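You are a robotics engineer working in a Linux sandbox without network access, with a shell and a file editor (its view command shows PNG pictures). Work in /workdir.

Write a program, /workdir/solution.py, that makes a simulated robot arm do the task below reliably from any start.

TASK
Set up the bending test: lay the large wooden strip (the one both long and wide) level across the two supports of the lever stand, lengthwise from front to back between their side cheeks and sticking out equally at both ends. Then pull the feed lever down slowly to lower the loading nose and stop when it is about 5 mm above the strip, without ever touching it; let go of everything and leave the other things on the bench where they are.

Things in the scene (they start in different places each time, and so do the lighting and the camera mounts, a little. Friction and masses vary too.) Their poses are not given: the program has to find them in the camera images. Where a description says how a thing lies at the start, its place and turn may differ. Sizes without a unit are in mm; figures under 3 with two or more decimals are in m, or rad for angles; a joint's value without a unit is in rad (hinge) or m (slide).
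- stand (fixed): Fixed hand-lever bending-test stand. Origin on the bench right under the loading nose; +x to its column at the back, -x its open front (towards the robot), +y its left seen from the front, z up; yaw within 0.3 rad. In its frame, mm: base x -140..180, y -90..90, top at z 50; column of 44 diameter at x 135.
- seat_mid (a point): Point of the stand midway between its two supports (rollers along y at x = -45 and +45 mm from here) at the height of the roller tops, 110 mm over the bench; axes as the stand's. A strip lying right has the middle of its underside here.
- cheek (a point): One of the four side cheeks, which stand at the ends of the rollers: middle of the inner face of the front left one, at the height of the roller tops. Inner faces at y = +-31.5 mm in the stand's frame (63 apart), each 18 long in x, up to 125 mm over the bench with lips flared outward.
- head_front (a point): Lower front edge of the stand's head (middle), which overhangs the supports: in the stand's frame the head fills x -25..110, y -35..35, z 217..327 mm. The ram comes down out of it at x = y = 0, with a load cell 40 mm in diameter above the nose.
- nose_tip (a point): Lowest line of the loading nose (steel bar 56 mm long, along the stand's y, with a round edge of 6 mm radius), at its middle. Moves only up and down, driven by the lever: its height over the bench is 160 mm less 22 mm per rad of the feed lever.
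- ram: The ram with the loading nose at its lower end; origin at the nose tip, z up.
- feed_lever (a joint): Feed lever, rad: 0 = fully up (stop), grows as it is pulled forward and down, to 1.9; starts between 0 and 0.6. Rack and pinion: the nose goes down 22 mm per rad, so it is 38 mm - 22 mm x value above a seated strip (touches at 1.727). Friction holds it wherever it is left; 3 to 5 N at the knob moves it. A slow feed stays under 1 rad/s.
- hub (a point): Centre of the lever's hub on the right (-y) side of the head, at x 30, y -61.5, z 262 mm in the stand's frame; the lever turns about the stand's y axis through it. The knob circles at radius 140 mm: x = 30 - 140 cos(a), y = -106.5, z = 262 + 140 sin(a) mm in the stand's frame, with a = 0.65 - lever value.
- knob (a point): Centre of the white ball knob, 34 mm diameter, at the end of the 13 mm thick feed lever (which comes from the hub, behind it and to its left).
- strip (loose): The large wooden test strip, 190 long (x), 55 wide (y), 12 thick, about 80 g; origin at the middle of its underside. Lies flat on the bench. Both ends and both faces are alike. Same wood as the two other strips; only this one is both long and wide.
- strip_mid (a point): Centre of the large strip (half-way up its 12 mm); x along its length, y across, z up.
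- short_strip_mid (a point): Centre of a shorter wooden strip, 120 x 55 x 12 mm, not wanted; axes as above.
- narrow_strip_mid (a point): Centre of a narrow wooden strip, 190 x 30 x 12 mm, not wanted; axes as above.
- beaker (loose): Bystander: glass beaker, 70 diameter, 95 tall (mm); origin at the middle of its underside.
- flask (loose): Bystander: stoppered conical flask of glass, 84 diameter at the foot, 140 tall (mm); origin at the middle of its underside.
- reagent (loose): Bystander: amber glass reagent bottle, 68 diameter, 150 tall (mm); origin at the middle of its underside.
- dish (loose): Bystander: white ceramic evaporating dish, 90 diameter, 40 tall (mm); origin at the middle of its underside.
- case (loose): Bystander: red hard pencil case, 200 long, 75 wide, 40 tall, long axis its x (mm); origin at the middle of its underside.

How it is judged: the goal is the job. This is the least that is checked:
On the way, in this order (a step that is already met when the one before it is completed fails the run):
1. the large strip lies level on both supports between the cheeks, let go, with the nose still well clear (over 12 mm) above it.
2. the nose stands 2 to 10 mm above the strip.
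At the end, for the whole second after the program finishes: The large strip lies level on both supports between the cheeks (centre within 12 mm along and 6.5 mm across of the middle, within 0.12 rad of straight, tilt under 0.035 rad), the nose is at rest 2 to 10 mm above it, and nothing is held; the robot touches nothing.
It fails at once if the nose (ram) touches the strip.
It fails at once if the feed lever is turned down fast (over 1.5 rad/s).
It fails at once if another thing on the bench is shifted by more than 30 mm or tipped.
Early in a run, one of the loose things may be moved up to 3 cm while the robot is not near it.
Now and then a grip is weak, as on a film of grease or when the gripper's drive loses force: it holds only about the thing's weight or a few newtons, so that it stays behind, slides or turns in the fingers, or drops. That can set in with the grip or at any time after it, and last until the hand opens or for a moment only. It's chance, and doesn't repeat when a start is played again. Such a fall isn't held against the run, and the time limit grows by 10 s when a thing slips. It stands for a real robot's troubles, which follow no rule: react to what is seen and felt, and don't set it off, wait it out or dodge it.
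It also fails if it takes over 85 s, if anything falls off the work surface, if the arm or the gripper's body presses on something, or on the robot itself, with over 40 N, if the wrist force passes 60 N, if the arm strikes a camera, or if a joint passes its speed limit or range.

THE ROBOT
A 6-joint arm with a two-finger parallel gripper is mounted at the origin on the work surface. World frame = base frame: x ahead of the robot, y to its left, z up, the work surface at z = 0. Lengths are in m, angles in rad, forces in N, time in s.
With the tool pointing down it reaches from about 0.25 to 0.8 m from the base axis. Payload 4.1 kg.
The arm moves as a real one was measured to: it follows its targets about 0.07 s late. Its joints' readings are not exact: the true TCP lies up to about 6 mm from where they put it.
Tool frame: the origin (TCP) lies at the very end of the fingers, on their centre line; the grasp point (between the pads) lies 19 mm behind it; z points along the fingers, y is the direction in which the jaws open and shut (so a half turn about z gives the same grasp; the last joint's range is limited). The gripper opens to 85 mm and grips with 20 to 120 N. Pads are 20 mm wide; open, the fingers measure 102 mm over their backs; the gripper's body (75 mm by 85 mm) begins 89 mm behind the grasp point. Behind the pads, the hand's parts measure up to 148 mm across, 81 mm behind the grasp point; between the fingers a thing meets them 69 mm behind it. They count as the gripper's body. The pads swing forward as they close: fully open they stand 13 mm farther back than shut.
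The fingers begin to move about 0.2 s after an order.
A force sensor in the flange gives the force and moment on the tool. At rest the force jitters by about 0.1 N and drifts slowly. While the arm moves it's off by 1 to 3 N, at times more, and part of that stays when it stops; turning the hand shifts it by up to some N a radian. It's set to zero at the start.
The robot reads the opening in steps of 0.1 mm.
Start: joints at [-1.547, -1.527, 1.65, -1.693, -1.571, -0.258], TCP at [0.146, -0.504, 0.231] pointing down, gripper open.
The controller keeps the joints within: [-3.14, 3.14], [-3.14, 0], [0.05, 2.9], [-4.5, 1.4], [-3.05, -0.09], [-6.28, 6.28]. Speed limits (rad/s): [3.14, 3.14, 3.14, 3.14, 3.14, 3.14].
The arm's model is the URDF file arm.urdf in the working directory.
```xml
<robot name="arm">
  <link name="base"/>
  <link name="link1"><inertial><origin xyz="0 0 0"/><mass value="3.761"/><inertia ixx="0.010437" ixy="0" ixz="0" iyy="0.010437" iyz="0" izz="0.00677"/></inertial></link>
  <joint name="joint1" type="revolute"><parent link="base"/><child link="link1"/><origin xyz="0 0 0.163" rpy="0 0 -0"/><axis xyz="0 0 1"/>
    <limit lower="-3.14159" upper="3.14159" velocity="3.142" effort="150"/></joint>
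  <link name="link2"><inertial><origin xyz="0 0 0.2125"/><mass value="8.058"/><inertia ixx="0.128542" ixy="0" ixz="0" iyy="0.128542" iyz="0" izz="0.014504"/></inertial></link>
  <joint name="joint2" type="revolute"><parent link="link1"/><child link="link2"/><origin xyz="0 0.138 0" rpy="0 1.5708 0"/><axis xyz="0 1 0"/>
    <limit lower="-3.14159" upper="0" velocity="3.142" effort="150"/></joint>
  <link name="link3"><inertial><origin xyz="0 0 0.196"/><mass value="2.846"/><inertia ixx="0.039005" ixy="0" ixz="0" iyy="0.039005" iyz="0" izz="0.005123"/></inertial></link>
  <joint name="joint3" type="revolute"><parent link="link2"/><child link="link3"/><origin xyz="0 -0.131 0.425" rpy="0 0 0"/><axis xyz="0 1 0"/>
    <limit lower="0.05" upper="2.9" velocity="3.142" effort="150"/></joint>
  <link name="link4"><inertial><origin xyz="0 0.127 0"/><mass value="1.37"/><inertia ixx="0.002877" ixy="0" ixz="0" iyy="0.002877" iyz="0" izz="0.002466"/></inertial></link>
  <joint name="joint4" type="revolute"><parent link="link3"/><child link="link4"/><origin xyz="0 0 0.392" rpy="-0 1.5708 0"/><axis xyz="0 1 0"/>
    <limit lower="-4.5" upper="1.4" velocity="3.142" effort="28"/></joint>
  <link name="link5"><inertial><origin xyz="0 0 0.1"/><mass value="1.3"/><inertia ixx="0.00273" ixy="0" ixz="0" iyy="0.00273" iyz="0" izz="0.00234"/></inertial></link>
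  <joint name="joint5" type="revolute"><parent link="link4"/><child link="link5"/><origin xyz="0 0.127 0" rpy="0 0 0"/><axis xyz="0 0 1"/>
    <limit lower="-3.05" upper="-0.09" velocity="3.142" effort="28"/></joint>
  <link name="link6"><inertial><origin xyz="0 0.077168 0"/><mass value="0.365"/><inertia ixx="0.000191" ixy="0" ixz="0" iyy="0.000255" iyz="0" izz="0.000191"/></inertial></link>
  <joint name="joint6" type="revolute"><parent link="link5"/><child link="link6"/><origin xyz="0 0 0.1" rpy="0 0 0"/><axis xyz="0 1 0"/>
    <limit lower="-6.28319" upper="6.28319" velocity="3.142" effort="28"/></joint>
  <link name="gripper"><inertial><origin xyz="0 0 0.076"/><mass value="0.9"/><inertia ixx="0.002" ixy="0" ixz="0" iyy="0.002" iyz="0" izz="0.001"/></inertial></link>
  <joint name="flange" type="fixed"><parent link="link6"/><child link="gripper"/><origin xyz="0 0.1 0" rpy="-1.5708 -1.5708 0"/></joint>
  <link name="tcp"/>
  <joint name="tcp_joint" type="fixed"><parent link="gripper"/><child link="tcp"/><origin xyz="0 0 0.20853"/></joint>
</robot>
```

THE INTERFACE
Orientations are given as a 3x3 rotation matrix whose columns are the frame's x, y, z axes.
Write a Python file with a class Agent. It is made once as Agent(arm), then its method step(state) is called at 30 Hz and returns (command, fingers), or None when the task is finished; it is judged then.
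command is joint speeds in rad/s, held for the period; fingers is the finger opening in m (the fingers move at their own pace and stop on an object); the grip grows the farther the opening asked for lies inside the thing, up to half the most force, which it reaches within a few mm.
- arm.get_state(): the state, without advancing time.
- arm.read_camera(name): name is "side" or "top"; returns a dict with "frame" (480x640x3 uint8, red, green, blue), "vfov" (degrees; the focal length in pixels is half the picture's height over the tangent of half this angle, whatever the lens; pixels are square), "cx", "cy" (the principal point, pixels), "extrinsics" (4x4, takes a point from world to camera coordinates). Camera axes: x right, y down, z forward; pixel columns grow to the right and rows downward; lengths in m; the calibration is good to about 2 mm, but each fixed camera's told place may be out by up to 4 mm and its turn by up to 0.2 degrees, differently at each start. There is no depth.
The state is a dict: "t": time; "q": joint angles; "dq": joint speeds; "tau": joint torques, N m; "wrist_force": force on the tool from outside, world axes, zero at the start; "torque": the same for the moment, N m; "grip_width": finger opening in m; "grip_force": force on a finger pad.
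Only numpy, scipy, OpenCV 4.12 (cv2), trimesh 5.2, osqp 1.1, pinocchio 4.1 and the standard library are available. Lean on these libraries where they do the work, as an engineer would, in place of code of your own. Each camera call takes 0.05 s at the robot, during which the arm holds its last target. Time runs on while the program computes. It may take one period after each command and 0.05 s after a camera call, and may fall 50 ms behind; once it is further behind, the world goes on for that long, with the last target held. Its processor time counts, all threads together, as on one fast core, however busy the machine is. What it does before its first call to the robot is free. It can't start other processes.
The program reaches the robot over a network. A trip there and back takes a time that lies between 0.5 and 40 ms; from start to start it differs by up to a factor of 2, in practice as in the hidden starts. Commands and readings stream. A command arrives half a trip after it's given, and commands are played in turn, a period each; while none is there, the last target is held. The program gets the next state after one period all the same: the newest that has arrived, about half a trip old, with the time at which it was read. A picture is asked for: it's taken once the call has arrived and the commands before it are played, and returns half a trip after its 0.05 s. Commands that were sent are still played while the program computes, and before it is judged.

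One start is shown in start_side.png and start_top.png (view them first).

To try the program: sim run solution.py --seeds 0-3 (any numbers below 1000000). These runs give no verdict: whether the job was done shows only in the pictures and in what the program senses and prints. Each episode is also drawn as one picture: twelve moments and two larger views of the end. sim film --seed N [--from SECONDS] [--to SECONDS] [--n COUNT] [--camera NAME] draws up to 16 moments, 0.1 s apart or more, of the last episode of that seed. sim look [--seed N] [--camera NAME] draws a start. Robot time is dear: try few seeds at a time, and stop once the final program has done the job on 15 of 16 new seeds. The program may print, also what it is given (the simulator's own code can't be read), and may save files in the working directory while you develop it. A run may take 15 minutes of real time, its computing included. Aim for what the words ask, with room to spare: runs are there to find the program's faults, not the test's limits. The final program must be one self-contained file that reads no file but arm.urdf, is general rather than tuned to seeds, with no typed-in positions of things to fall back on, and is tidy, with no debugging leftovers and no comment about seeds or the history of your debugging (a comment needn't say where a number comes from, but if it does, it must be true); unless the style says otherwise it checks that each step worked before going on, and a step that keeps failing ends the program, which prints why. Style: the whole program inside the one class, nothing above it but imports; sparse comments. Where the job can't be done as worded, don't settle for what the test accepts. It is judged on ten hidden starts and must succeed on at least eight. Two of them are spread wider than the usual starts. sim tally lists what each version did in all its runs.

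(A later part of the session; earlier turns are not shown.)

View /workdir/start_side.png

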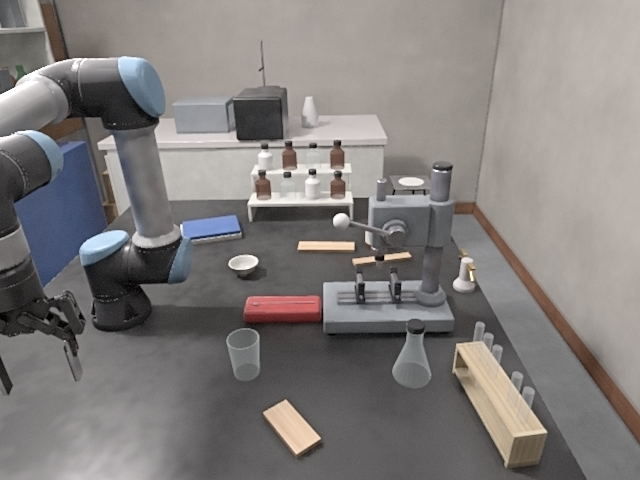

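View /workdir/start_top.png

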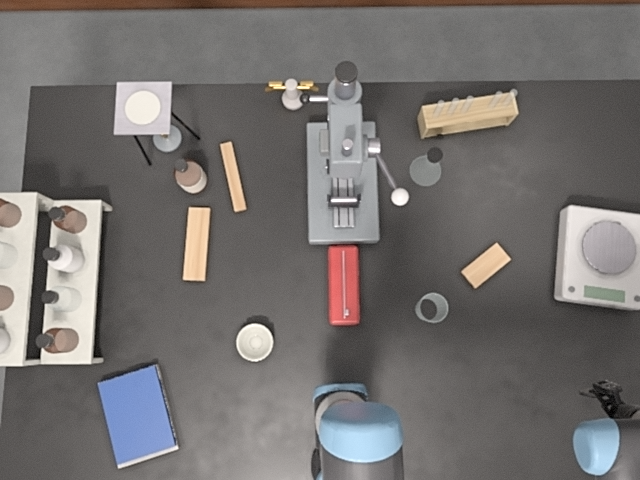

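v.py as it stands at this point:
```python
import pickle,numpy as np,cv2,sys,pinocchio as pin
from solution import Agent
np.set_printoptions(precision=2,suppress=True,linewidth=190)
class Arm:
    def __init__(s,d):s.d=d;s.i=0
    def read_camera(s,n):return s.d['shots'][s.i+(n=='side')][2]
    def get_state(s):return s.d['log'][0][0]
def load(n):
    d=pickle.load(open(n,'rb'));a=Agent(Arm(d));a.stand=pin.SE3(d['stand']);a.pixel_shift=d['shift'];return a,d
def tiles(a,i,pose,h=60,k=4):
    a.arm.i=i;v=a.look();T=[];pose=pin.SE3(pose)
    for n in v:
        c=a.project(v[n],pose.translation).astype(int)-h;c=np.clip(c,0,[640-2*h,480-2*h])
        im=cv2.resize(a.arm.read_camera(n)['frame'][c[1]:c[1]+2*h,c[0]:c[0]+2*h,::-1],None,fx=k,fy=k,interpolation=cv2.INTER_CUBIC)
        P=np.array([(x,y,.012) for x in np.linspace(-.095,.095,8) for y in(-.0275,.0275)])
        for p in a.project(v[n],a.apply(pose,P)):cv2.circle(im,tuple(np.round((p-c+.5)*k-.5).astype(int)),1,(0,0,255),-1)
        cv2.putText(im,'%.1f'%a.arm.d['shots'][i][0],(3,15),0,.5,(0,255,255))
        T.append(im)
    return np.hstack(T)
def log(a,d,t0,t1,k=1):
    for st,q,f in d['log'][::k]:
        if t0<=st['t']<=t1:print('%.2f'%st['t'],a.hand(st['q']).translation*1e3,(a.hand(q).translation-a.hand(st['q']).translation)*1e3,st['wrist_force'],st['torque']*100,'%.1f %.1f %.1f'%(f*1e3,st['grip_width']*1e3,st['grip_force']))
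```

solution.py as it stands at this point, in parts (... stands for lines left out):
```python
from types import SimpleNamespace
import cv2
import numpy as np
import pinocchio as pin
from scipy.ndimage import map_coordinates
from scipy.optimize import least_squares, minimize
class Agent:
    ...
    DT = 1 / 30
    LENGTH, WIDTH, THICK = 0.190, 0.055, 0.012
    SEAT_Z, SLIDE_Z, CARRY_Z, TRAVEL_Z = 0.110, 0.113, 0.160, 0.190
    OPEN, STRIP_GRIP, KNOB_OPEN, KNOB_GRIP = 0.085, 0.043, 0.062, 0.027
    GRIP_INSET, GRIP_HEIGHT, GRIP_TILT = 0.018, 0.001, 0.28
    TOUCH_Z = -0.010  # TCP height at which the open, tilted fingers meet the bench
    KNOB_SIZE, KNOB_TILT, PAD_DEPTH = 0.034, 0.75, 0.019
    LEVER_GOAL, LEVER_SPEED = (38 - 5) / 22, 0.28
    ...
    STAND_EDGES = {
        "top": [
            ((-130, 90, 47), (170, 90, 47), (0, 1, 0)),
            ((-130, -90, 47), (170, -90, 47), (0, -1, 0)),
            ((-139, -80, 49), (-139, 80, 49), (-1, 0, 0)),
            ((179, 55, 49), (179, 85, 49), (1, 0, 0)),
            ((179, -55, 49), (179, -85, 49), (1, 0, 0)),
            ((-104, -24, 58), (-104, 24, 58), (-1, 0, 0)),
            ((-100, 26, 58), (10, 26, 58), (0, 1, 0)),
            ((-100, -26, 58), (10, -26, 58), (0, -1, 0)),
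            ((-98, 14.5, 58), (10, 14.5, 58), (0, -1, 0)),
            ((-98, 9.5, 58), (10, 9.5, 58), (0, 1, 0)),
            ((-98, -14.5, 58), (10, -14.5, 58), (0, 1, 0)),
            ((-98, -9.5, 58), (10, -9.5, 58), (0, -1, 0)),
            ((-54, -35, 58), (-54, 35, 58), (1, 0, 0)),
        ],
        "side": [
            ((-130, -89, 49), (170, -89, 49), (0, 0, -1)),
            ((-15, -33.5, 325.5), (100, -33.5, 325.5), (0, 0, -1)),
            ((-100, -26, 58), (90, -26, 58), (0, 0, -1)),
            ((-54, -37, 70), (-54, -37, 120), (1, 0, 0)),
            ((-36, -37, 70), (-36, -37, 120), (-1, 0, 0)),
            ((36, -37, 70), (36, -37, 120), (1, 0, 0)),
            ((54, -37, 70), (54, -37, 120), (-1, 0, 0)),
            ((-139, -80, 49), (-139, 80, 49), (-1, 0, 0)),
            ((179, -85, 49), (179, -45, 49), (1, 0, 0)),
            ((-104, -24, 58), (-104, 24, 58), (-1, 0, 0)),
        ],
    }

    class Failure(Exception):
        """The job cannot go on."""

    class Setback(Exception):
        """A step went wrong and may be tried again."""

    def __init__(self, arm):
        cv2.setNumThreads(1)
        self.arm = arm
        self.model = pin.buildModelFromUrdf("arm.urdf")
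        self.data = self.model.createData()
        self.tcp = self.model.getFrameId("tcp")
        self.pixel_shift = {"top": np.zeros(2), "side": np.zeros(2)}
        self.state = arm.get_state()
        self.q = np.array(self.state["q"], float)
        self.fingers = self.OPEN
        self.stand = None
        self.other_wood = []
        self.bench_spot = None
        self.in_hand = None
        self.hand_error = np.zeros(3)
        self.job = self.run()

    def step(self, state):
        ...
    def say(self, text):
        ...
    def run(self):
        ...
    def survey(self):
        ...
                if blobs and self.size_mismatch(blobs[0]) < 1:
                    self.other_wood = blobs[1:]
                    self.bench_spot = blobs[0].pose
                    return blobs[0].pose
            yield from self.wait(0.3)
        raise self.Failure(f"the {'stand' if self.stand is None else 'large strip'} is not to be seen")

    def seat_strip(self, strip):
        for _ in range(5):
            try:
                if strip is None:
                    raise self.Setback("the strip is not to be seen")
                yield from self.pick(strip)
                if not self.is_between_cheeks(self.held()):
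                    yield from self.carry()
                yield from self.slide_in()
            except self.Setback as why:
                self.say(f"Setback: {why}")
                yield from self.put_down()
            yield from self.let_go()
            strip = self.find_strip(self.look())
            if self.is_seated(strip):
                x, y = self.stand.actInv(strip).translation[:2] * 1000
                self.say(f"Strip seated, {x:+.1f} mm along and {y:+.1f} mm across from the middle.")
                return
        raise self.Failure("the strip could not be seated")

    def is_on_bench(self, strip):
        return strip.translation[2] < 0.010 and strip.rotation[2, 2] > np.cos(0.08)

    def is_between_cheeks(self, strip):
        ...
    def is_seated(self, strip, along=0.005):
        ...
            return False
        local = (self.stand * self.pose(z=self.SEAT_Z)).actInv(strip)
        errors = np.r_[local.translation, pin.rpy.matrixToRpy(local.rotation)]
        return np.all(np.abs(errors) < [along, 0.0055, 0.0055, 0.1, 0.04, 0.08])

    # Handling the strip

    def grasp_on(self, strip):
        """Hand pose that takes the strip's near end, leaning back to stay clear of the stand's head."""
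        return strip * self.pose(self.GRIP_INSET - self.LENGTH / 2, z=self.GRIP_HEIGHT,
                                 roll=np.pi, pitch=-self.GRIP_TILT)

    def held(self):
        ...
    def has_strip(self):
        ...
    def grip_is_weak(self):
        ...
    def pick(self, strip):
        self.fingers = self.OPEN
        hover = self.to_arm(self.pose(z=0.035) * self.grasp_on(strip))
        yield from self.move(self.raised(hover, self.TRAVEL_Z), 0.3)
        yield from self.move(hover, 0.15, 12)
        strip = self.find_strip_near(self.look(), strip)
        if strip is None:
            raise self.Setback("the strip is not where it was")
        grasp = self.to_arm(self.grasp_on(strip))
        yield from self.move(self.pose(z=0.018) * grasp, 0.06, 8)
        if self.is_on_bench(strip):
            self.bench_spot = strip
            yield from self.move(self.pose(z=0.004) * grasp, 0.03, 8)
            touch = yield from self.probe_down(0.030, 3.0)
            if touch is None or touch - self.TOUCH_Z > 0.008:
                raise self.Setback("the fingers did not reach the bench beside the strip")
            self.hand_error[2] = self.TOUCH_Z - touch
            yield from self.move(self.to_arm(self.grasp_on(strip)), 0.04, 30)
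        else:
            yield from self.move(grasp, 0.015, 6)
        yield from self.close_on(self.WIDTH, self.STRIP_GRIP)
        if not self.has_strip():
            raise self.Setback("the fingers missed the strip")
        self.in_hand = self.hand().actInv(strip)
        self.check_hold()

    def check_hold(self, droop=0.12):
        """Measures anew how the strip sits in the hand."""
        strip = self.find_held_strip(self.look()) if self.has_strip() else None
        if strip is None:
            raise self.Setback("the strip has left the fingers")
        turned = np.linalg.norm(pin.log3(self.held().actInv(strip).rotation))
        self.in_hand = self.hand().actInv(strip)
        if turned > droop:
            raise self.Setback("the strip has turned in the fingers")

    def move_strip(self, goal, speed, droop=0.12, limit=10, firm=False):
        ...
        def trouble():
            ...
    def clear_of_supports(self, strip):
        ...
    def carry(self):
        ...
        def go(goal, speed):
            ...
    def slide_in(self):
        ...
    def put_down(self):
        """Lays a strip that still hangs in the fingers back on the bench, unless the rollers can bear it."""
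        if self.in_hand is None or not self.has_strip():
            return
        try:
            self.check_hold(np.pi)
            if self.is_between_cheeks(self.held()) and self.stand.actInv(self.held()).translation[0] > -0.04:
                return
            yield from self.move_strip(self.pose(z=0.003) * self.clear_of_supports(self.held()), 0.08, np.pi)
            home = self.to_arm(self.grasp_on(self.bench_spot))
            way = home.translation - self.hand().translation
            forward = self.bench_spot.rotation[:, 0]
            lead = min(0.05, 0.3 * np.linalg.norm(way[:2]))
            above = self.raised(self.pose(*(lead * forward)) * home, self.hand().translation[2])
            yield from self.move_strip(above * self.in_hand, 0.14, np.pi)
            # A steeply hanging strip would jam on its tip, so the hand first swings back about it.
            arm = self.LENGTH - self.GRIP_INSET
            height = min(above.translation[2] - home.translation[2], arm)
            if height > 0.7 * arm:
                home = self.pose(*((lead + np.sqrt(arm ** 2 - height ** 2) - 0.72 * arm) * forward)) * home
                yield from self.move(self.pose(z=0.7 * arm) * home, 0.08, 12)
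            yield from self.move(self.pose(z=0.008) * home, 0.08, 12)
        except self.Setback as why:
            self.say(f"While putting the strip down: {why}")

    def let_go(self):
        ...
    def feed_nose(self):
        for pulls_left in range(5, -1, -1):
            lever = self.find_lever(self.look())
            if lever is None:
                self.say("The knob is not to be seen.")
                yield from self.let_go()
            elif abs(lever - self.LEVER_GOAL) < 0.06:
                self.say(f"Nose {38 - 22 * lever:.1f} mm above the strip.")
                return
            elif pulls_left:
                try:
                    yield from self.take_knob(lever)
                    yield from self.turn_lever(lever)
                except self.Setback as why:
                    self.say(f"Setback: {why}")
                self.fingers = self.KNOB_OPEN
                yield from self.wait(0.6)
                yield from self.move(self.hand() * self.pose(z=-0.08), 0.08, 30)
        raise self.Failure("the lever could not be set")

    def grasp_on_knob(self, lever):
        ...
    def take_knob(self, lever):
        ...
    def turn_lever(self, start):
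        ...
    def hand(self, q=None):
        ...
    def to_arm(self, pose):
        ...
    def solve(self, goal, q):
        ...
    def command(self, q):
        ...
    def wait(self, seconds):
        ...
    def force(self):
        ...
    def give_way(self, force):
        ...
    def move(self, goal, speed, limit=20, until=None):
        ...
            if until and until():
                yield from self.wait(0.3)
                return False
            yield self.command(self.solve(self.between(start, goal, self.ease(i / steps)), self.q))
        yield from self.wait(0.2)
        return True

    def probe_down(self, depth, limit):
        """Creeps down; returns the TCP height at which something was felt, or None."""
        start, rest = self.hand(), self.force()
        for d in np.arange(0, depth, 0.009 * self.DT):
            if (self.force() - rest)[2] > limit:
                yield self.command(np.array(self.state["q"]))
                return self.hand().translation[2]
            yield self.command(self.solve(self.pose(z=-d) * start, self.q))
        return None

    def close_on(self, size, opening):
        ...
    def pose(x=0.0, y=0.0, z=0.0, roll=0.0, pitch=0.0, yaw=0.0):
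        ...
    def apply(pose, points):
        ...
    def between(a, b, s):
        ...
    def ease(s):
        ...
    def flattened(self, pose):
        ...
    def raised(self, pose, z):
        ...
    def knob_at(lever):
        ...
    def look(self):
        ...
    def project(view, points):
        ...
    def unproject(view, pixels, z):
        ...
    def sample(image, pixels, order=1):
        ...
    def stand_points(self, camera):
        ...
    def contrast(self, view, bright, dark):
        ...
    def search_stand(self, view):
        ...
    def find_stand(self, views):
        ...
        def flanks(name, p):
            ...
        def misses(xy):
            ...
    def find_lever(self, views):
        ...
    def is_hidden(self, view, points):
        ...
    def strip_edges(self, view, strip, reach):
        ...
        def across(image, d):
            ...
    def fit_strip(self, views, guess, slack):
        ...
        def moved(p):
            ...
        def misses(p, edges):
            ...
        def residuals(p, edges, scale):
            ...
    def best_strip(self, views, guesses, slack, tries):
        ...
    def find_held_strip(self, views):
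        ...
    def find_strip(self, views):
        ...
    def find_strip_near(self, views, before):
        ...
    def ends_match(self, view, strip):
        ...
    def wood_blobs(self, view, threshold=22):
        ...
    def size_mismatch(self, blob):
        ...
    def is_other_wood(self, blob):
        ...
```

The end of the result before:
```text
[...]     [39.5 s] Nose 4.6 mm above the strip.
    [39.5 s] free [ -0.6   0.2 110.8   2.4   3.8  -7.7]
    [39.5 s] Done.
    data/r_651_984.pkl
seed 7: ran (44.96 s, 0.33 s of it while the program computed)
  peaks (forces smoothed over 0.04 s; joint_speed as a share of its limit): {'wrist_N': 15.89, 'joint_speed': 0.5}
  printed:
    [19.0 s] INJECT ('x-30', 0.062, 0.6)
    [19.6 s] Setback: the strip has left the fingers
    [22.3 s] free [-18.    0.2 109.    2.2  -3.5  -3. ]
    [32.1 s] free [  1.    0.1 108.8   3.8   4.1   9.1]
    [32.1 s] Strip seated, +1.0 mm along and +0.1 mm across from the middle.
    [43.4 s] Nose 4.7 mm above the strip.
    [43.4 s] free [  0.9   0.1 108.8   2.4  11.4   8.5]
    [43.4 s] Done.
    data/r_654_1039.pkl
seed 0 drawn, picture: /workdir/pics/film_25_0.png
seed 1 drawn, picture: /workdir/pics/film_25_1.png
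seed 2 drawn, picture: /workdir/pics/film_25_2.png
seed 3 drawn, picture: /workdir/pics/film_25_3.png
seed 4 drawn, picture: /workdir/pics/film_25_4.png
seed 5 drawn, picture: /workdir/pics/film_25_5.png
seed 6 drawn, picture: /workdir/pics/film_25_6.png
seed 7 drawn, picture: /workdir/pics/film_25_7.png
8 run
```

```bash
cd /workdir; sim film --seed 1 --from 15 --to 21 --n 9 --camera top; python - <<'E'
from v import *
a,d=load('data/r_647_1048.pkl');log(a,d,16.8,19,3)
a,d=load('data/r_672_962.pkl');F={i:r for i,g,r in d['fits']};K=[i for i in F if d['shots'][i][0]>14]
T=[tiles(a,i,F[i]) for i in K[:3]+K[-5:]]
for i in K:print(d['shots'][i][0],a.stand.actInv(pin.SE3(F[i])).translation*1e3)
cv2.imwrite('pics/a.png',np.hstack([np.vstack(T[:4]),np.vstack(T[4:])]))
E
```

View /workdir/pics/film_25_5.png

View /workdir/pics/a.png

```text
picture: /workdir/pics/part_0_1.png
16.82 [425.55  55.25 163.45] [1.07 3.21 0.07] [-0.75  4.03  0.03] [-28.45  54.77   4.18] 43.0 54.5 5.8
16.92 [426.56  58.29 163.46] [1.97 6.14 0.06] [-0.1   3.69  0.2 ] [-28.05  54.09   3.23] 43.0 54.5 5.8
17.02 [428.42  64.09 163.47] [2.86 8.94 0.05] [-0.14  3.55  0.26] [-27.92  53.98   3.57] 43.0 54.5 5.8
17.12 [431.13  72.53 163.47] [ 3.7  11.57  0.05] [-0.2   3.94 -0.05] [-28.35  54.53   3.34] 43.0 54.5 5.8
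17.22 [434.63  83.43 163.48] [ 4.46 14.01  0.04] [-0.29  3.83 -0.26] [-26.8   53.01   4.57] 43.0 54.5 5.8
17.32 [438.85  96.64 163.48] [ 5.16 16.19  0.04] [ 0.32  3.72 -0.72] [-26.06  54.69   4.59] 43.0 54.5 5.8
17.42 [443.74 111.91 163.48] [ 5.76 18.08  0.03] [ 0.02  3.98 -0.4 ] [-17.96  48.53   6.7 ] 43.0 54.5 5.8
17.52 [449.19 128.95 163.48] [ 6.27 19.66  0.04] [ 0.64  4.11 -0.29] [-17.94  49.91   5.83] 43.0 54.5 5.7
17.62 [455.39 147.05 164.  ] [-2.28 -5.93 -0.49] [-1.52  9.83 11.79] [29.73 24.44 17.27] 43.0 54.5 8.1
17.72 [453.44 142.79 163.44] [-0.34 -1.67  0.07] [-0.03  4.13 -0.03] [-20.11  57.08   7.09] 43.0 54.5 7.6
17.82 [453.1  141.19 163.47] [ 0.01 -0.08  0.04] [0.14 5.09 0.35] [-7.24 46.7   9.7 ] 75.0 54.5 7.6
17.92 [453.07 141.13 163.47] [ 0.03 -0.01  0.04] [0.58 5.41 0.57] [-4.01 46.72 10.67] 75.0 54.5 7.6
18.02 [453.08 141.14 163.47] [ 0.03 -0.02  0.04] [0.24 5.3  0.59] [-4.12 45.92 10.93] 75.0 54.5 7.6
18.12 [453.11 141.12 163.5 ] [-0.    0.    0.01] [0.38 4.94 1.23] [-12.25  44.1    8.57] 75.0 66.7 0.0
18.22 [453.11 141.12 163.52] [-0.    0.   -0.01] [0.32 5.1  1.29] [-11.4   43.26   8.41] 75.0 74.9 0.0
18.32 [453.11 141.12 163.51] [0. 0. 0.] [0.16 5.02 1.07] [-12.41  43.98   8.15] 75.0 75.0 0.0
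18.42 [453.11 141.12 163.51] [-0.14 -0.03  0.49] [0.08 5.   1.08] [-11.83  42.91   8.94] 75.0 75.0 0.0
18.52 [452.78 141.06 164.16] [-1.69 -0.39  6.62] [0.51 5.08 0.41] [-11.5   43.87   8.15] 75.0 75.0 0.0
18.62 [450.95 140.66 170.28] [-3.09 -0.71 12.09] [ 0.5   4.66 -0.14] [-11.21  44.26   7.6 ] 75.0 75.0 0.0
18.72 [448.03 139.99 181.51] [-3.11 -0.69 11.42] [0.26 3.48 0.26] [-12.28  46.62   7.24] 75.0 75.0 0.0
18.82 [445.29 139.35 192.22] [-1.55 -0.32  4.95] [-0.3   4.03  1.23] [-12.71  45.56   7.6 ] 75.0 75.0 0.0
18.92 [444.07 139.07 197.08] [-0.33 -0.04  0.09] [0.04 3.89 1.37] [-12.39  43.04   7.14] 75.0 75.0 0.0
15.6 [-147.43   -0.07   47.7 ]
17.5167 [-147.5    -0.05   47.67]
20.8083 [-146.11   -0.85   47.84]
21.4333 [-146.84   -0.62   49.76]
22.0583 [-163.36   -0.72   49.86]
22.8167 [-162.7    -0.13   89.06]
23.575 [-164.38    0.66  163.52]
24.2917 [-130.42    0.07  157.74]
25.2167 [-120.24   -0.46  131.83]
26.0417 [-119.83   -0.18  113.36]
27.5 [-65.99   0.57 112.98]
29.2583 [ -0.38   1.12 112.28]
32.5833 [ -3.4   -0.12 106.66]
44.6333 [ -3.01   0.15 106.25]
```

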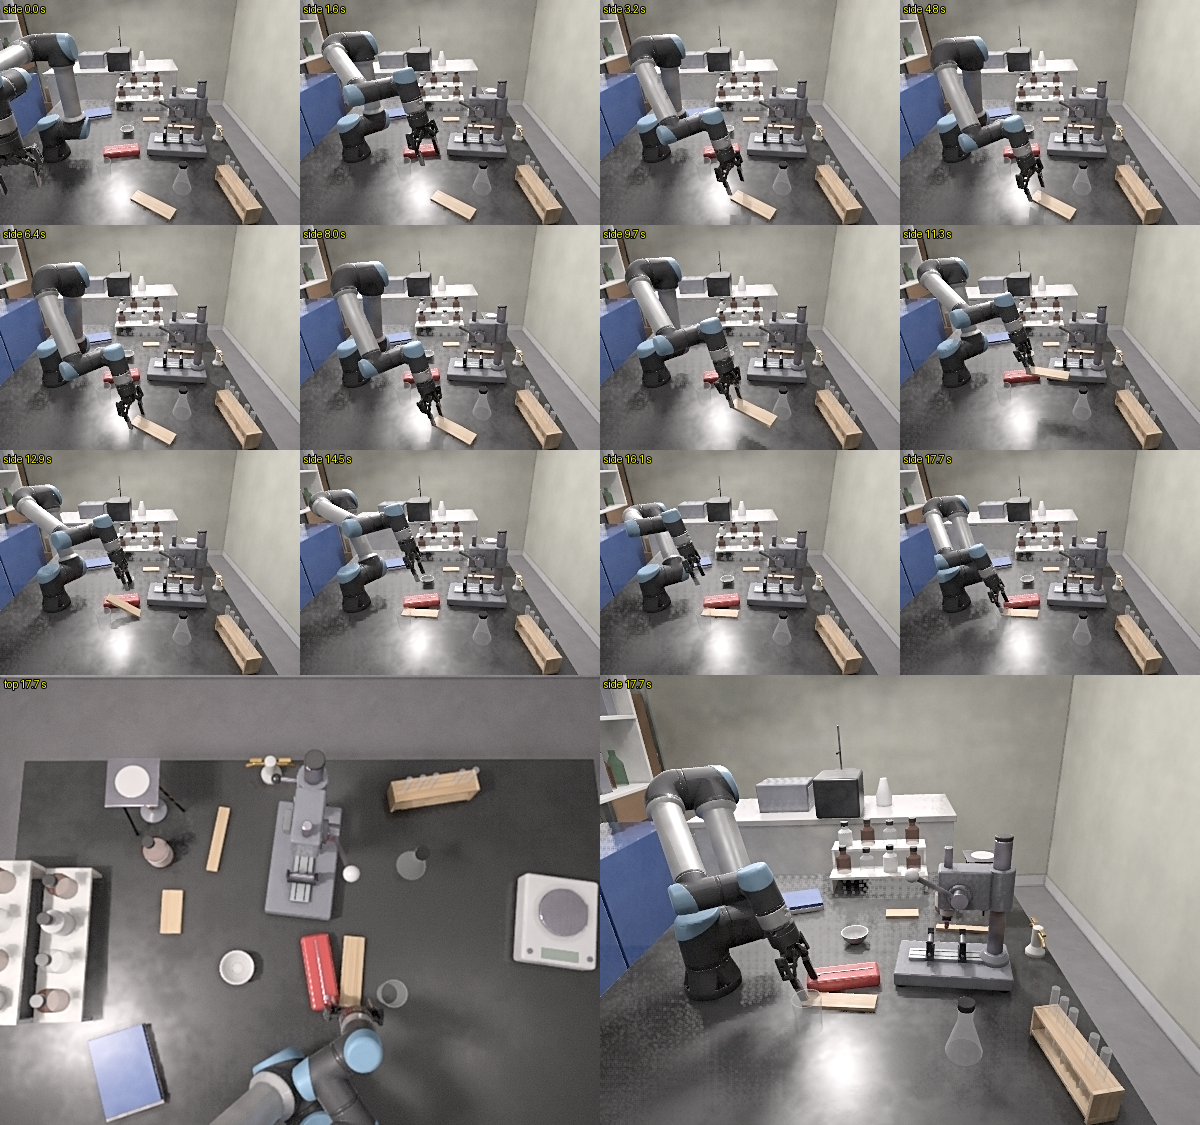

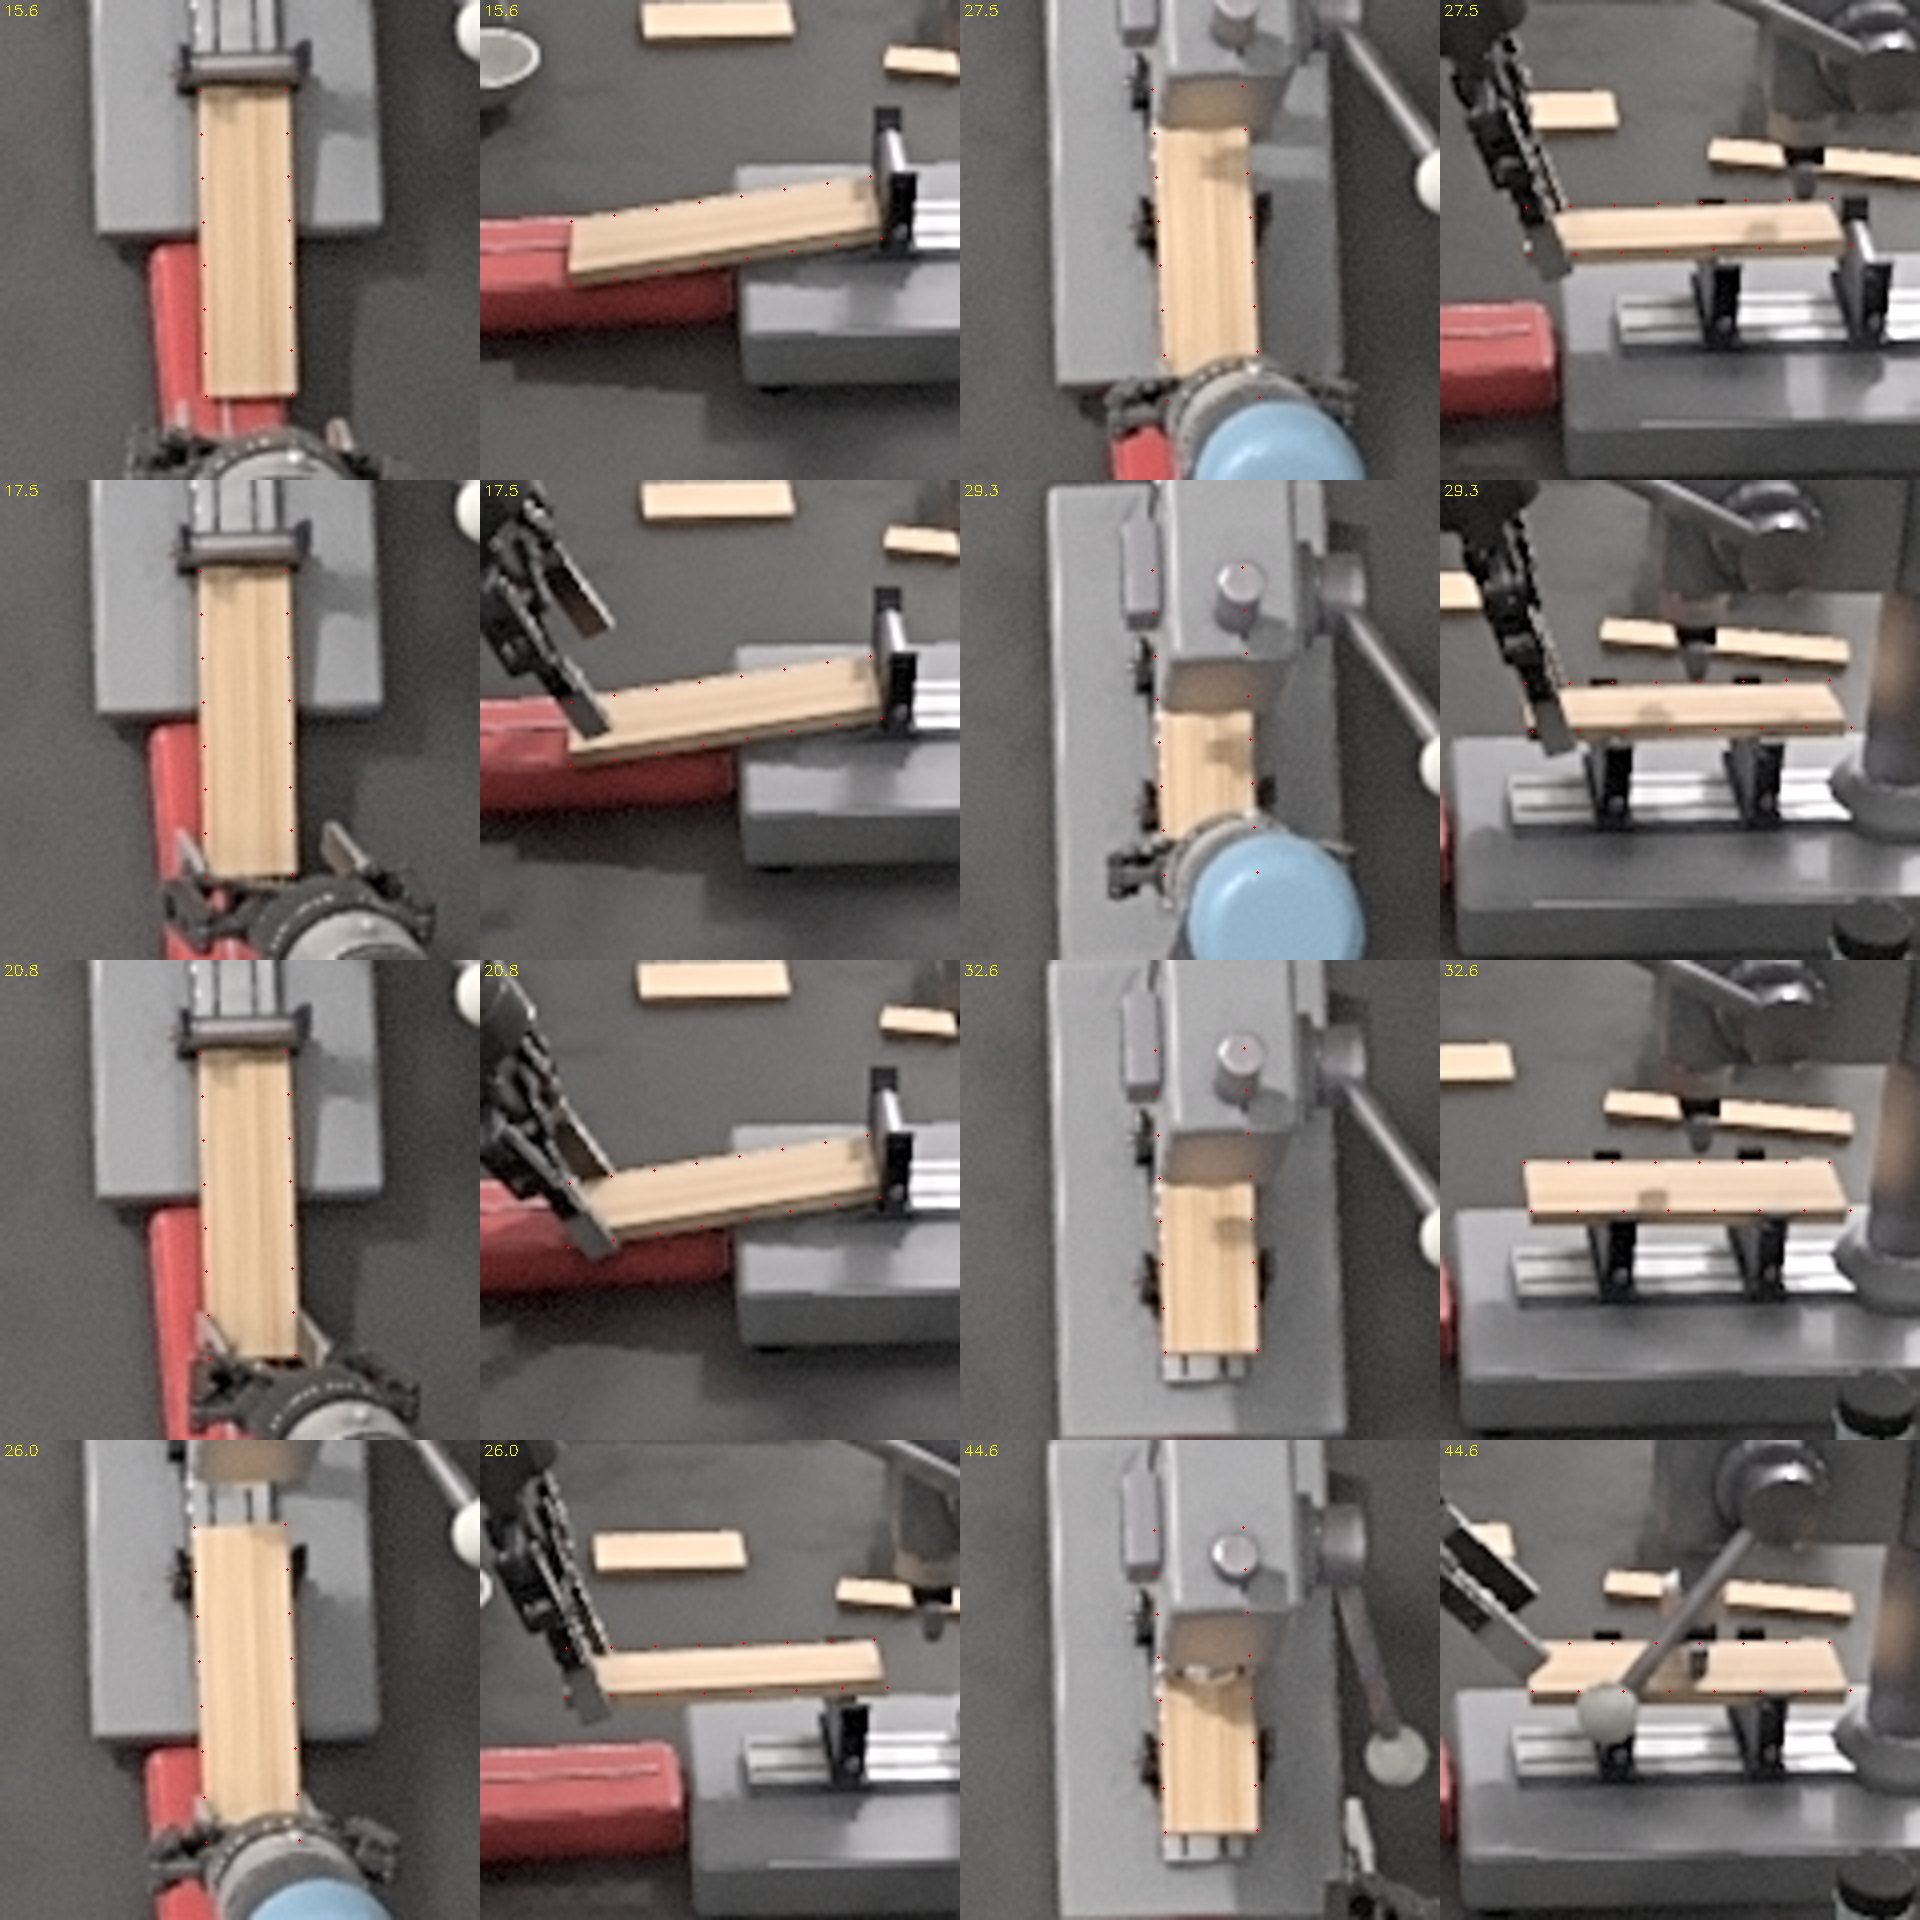

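```bash
cd /workdir; python - <<'E'
s=open('solution.py').read()
def rep(a,b):
    global s
    assert a in s,a
    s=s.replace(a,b)
def swap(a,b,new):
    global s
    i=s.index(a); j=s.index(b,i); s=s[:i]+new+s[j:]
rep('''    def __init__(self, arm):''','''    class Blocked(Setback):
        """The fingers cannot get down beside the strip."""

    def __init__(self, arm):''')
rep('''        self.bench_spot = None
''','''        self.bench_spot = None
        self.bench_touched = False
''')
swap('    def seat_strip','            yield from self.let_go()','''    def seat_strip(self, strip):
        blocked = 0
        for _ in range(6):
            try:
                if strip is None:
                    raise self.Setback("the strip is not to be seen")
                if blocked and self.bench_touched and self.is_on_bench(strip):
                    yield from self.fetch_back(strip, 0.110 if blocked % 2 else 0.050)
                    blocked = 0
                else:
                    yield from self.pick(strip)
                    if not self.is_between_cheeks(self.held()):
                        yield from self.carry()
                    yield from self.slide_in()
            except self.Setback as why:
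                self.say(f"Setback: {why}")
                blocked = blocked + 1 if isinstance(why, self.Blocked) else 0
                yield from self.put_down()
''')
swap('    def grasp_on(','    def held','''    def grasp_on(self, strip, along=0.0):
        """Hand pose that takes the strip's near end, leaning back to stay clear of the stand's head."""
        return strip * self.pose(self.GRIP_INSET + along - self.LENGTH / 2, z=self.GRIP_HEIGHT,
                                 roll=np.pi, pitch=-self.GRIP_TILT)

''')
swap('    def pick(','        yield from self.close_on(self.WIDTH','''    def pick(self, strip, along=0.0):
        # A strip that has slipped may lie close to other things: open less and come down with care.
        again = self.bench_touched
        self.fingers = self.WIDTH + 0.019 if again else self.OPEN
        hover = self.to_arm(self.pose(z=0.040) * self.grasp_on(strip, along))
        yield from self.move(self.raised(hover, self.TRAVEL_Z), 0.3)
        yield from self.move(self.raised(hover, 0.100), 0.15, 12)
        yield from self.descend(hover, 0.025)
        strip = self.find_strip_near(self.look(), strip)
        if strip is None:
            raise self.Setback("the strip is not where it was")
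        grasp = self.to_arm(self.grasp_on(strip, along))
        yield from self.move(self.pose(z=0.040) * grasp, 0.04, 8)
        yield from self.descend(grasp if again else self.pose(z=0.002) * grasp, 0.02)
        if not again:
            touch = yield from self.probe_down(0.028, 3.0)
            if touch is None or touch - self.TOUCH_Z > 0.008:
                raise self.Blocked("the fingers did not reach the bench beside the strip")
            self.hand_error[2] = self.TOUCH_Z - touch
            self.bench_spot, self.bench_touched = strip, True
            yield from self.move(self.to_arm(self.grasp_on(strip)), 0.04, 30)
''')
rep('''    def check_hold(''','''    def descend(self, goal, speed):
        depth = self.hand().translation[2] - goal.translation[2]
        if (yield from self.probe_down(depth, 5.0, speed)) is not None:
            raise self.Blocked("something stands in the fingers' way")
        yield from self.wait(0.15)

    def fetch_back(self, strip, along):
        """Takes a hemmed-in strip farther along and lays it where it was first picked up."""
        yield from self.pick(strip, along)
        yield from self.move_strip(self.raised(self.held(), 0.105), 0.08)
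        for z, speed in ((0.105, 0.15), (0.012, 0.1)):
            yield from self.move(self.pose(z=z) * self.to_arm(self.grasp_on(self.bench_spot, along)), speed, 10)
        yield from self.probe_down(0.014, 3.0)

    def check_hold(''')
rep('''        strip = self.find_held_strip(self.look()) if self.has_strip() else None
        if strip is None:
            raise self.Setback("the strip has left the fingers")
''','''        if not self.has_strip():
            raise self.Setback("the strip has left the fingers")
        strip = self.find_held_strip(self.look())
        if strip is None:
            raise self.Setback("the strip is not to be seen in the hand")
''')
swap('''        try:
            self.check_hold(np.pi)''','''            home = self.to_arm''','''        strip = self.find_held_strip(self.look()) or self.held()
        if self.is_between_cheeks(strip) and self.stand.actInv(strip).translation[0] > -0.04:
            return
        try:
            back = self.clear_of_supports(strip).translation - strip.translation
            yield from self.move(self.pose(*back[:2], 0.003) * self.hand(), 0.06, 10)
            y, side = (self.stand.actInv(pose).translation[1] for pose in (self.hand(), self.bench_spot))
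            if abs(y) < 0.14:
                aside = (np.copysign(0.15, side) - y) * self.stand.rotation[:, 1]
                yield from self.move(self.pose(*aside) * self.hand(), 0.05, 15)
''')
rep('yield from self.move_strip(above * self.in_hand, 0.14, np.pi)','yield from self.move(above, 0.1, 15)')
rep('def probe_down(self, depth, limit):','def probe_down(self, depth, limit, speed=0.009):')
rep('np.arange(0, depth, 0.009 * self.DT)','np.arange(0, depth, speed * self.DT)')
open('solution.py','w').write(s)
E
python -c "
import pinocchio as pin; print(bool(pin.SE3.Identity()))"
python - <<'E'
s=open('inject.py').read()
i=s.index('    S={');j=s.index('    t0=None')
s=s[:i]+"    S={(647,48):('y120',.0545,99),(664,4):('y8',.0545,99),(660,31):('y200',.0548,.5),(651,-16):('x-110',.062,.6)}\n"+s[j:]
open('inject.py','w').write(s)
E
cat solution.py devtail.py inject.py > dev.py; sim run dev.py --seeds 1,4,5,6
```

```text
True
seed 1: ran (72.1 s, 0.92 s of it while the program computed)
  peaks (forces smoothed over 0.04 s; joint_speed as a share of its limit): {'wrist_N': 31.74, 'joint_speed': 0.51}
  printed:
    [18.5 s] INJECT ('y120', 0.0545, 99)
    [19.0 s] held [-152.3   75.7  108.    35.6  671.4   54.3] grip 6
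    [19.0 s] Setback: the strip has turned in the fingers
    [19.0 s] held [-152.5   75.7  108.2   36.9  664.5   57.3] grip 6
    [22.4 s] While putting the strip down: the hand met something in its way
    [24.6 s] free [-258.1  106.7    0.     0.    -0.    20.8]
    [33.4 s] Setback: the grip gave way
    [35.9 s] While putting the strip down: the hand met something in its way
    [38.7 s] free [-255.5  152.8    0.     0.     0.    -9.5]
    [59.0 s] free [  0.6   0.5 110.2   0.6   0.3  -4.7]
    [59.0 s] Strip seated, +0.6 mm along and +0.5 mm across from the middle.
    [70.5 s] Nose 5.0 mm above the strip.
    [70.5 s] free [  1.1   0.5 110.5   1.1   7.5  -3.3]
    [70.5 s] Done.
    data/r_647_1048.pkl
seed 4: ran (64.16 s, 0.58 s of it while the program computed)
  peaks (forces smoothed over 0.04 s; joint_speed as a share of its limit): {'wrist_N': 20.66, 'joint_speed': 0.48}
  printed:
    [16.4 s] INJECT ('y8', 0.0545, 99)
    [16.7 s] held [-138.4    1.6  138.9    7.2  289.8   23.2] grip 6
    [16.7 s] Setback: the strip has turned in the fingers
    [16.7 s] held [-140.     1.4  138.7    6.9  291.9   21.3] grip 6
    [29.7 s] free [ -66.4 -342.6    0.     0.    -0.   797.1]
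    [52.1 s] free [ -0.1  -0.1 111.6   2.3   1.7  -5.4]
    [52.1 s] Strip seated, -0.1 mm along and -0.1 mm across from the middle.
    [62.6 s] Nose 4.8 mm above the strip.
    [62.6 s] free [ -0.2  -0.2 111.9   0.9   7.9  -7.2]
    [62.6 s] Done.
    data/r_664_1001.pkl
seed 5: ran (60.07 s, 2.99 s of it while the program computed)
  peaks (forces smoothed over 0.04 s; joint_speed as a share of its limit): {'wrist_N': 25.39, 'joint_speed': 0.39}
  printed:
    [14.7 s] INJECT ('y200', 0.0548, 0.5)
    [15.2 s] held None grip 3
    [15.2 s] Setback: the strip is not to be seen in the hand
    [15.2 s] held None grip 3
    [15.9 s] While putting the strip down: the hand met something in its way
    [18.2 s] free [-269.7 -164.7    0.     0.    -0.    19. ]
    [24.1 s] Setback: something stands in the fingers' way
    [26.9 s] free [-269.6 -164.9    0.     0.    -0.    26.6]
    [31.2 s] Setback: the strip is not where it was
    [33.9 s] free [-269.7 -165.1    0.     0.    -0.    26.2]
    [39.8 s] Setback: something stands in the fingers' way
    [42.6 s] free [-269.6 -164.8    0.     0.    -0.    24.4]
    [46.9 s] Setback: the strip is not where it was
    [49.6 s] free [-269.8 -164.7    0.     0.    -0.    20. ]
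    [55.5 s] Setback: something stands in the fingers' way
    [58.2 s] free [-269.5 -165.     0.     0.    -0.    27.6]
    [58.2 s] Giving up: the strip could not be seated
    data/r_660_1031.pkl
seed 6: ran (35.58 s, 0.72 s of it while the program computed)
  peaks (forces smoothed over 0.04 s; joint_speed as a share of its limit): {'wrist_N': 16.33, 'joint_speed': 0.5}
  printed:
    [21.6 s] INJECT ('x-110', 0.062, 0.6)
    [22.2 s] Setback: the strip has left the fingers
    [24.6 s] free [-106.8    0.3   72.2    3.4 -576.2    7.7]
    [33.5 s] Setback: the hand met something in its way
    [33.5 s] While putting the strip down: a pose is out of the arm's reach
    [34.3 s] Giving up: a pose is out of the arm's reach
    data/r_651_984.pkl
seed 1 drawn, picture: /workdir/pics/film_29_1.png
seed 4 drawn, picture: /workdir/pics/film_29_4.png
seed 5 drawn, picture: /workdir/pics/film_29_5.png
seed 6 drawn, picture: /workdir/pics/film_29_6.png
4 run
```

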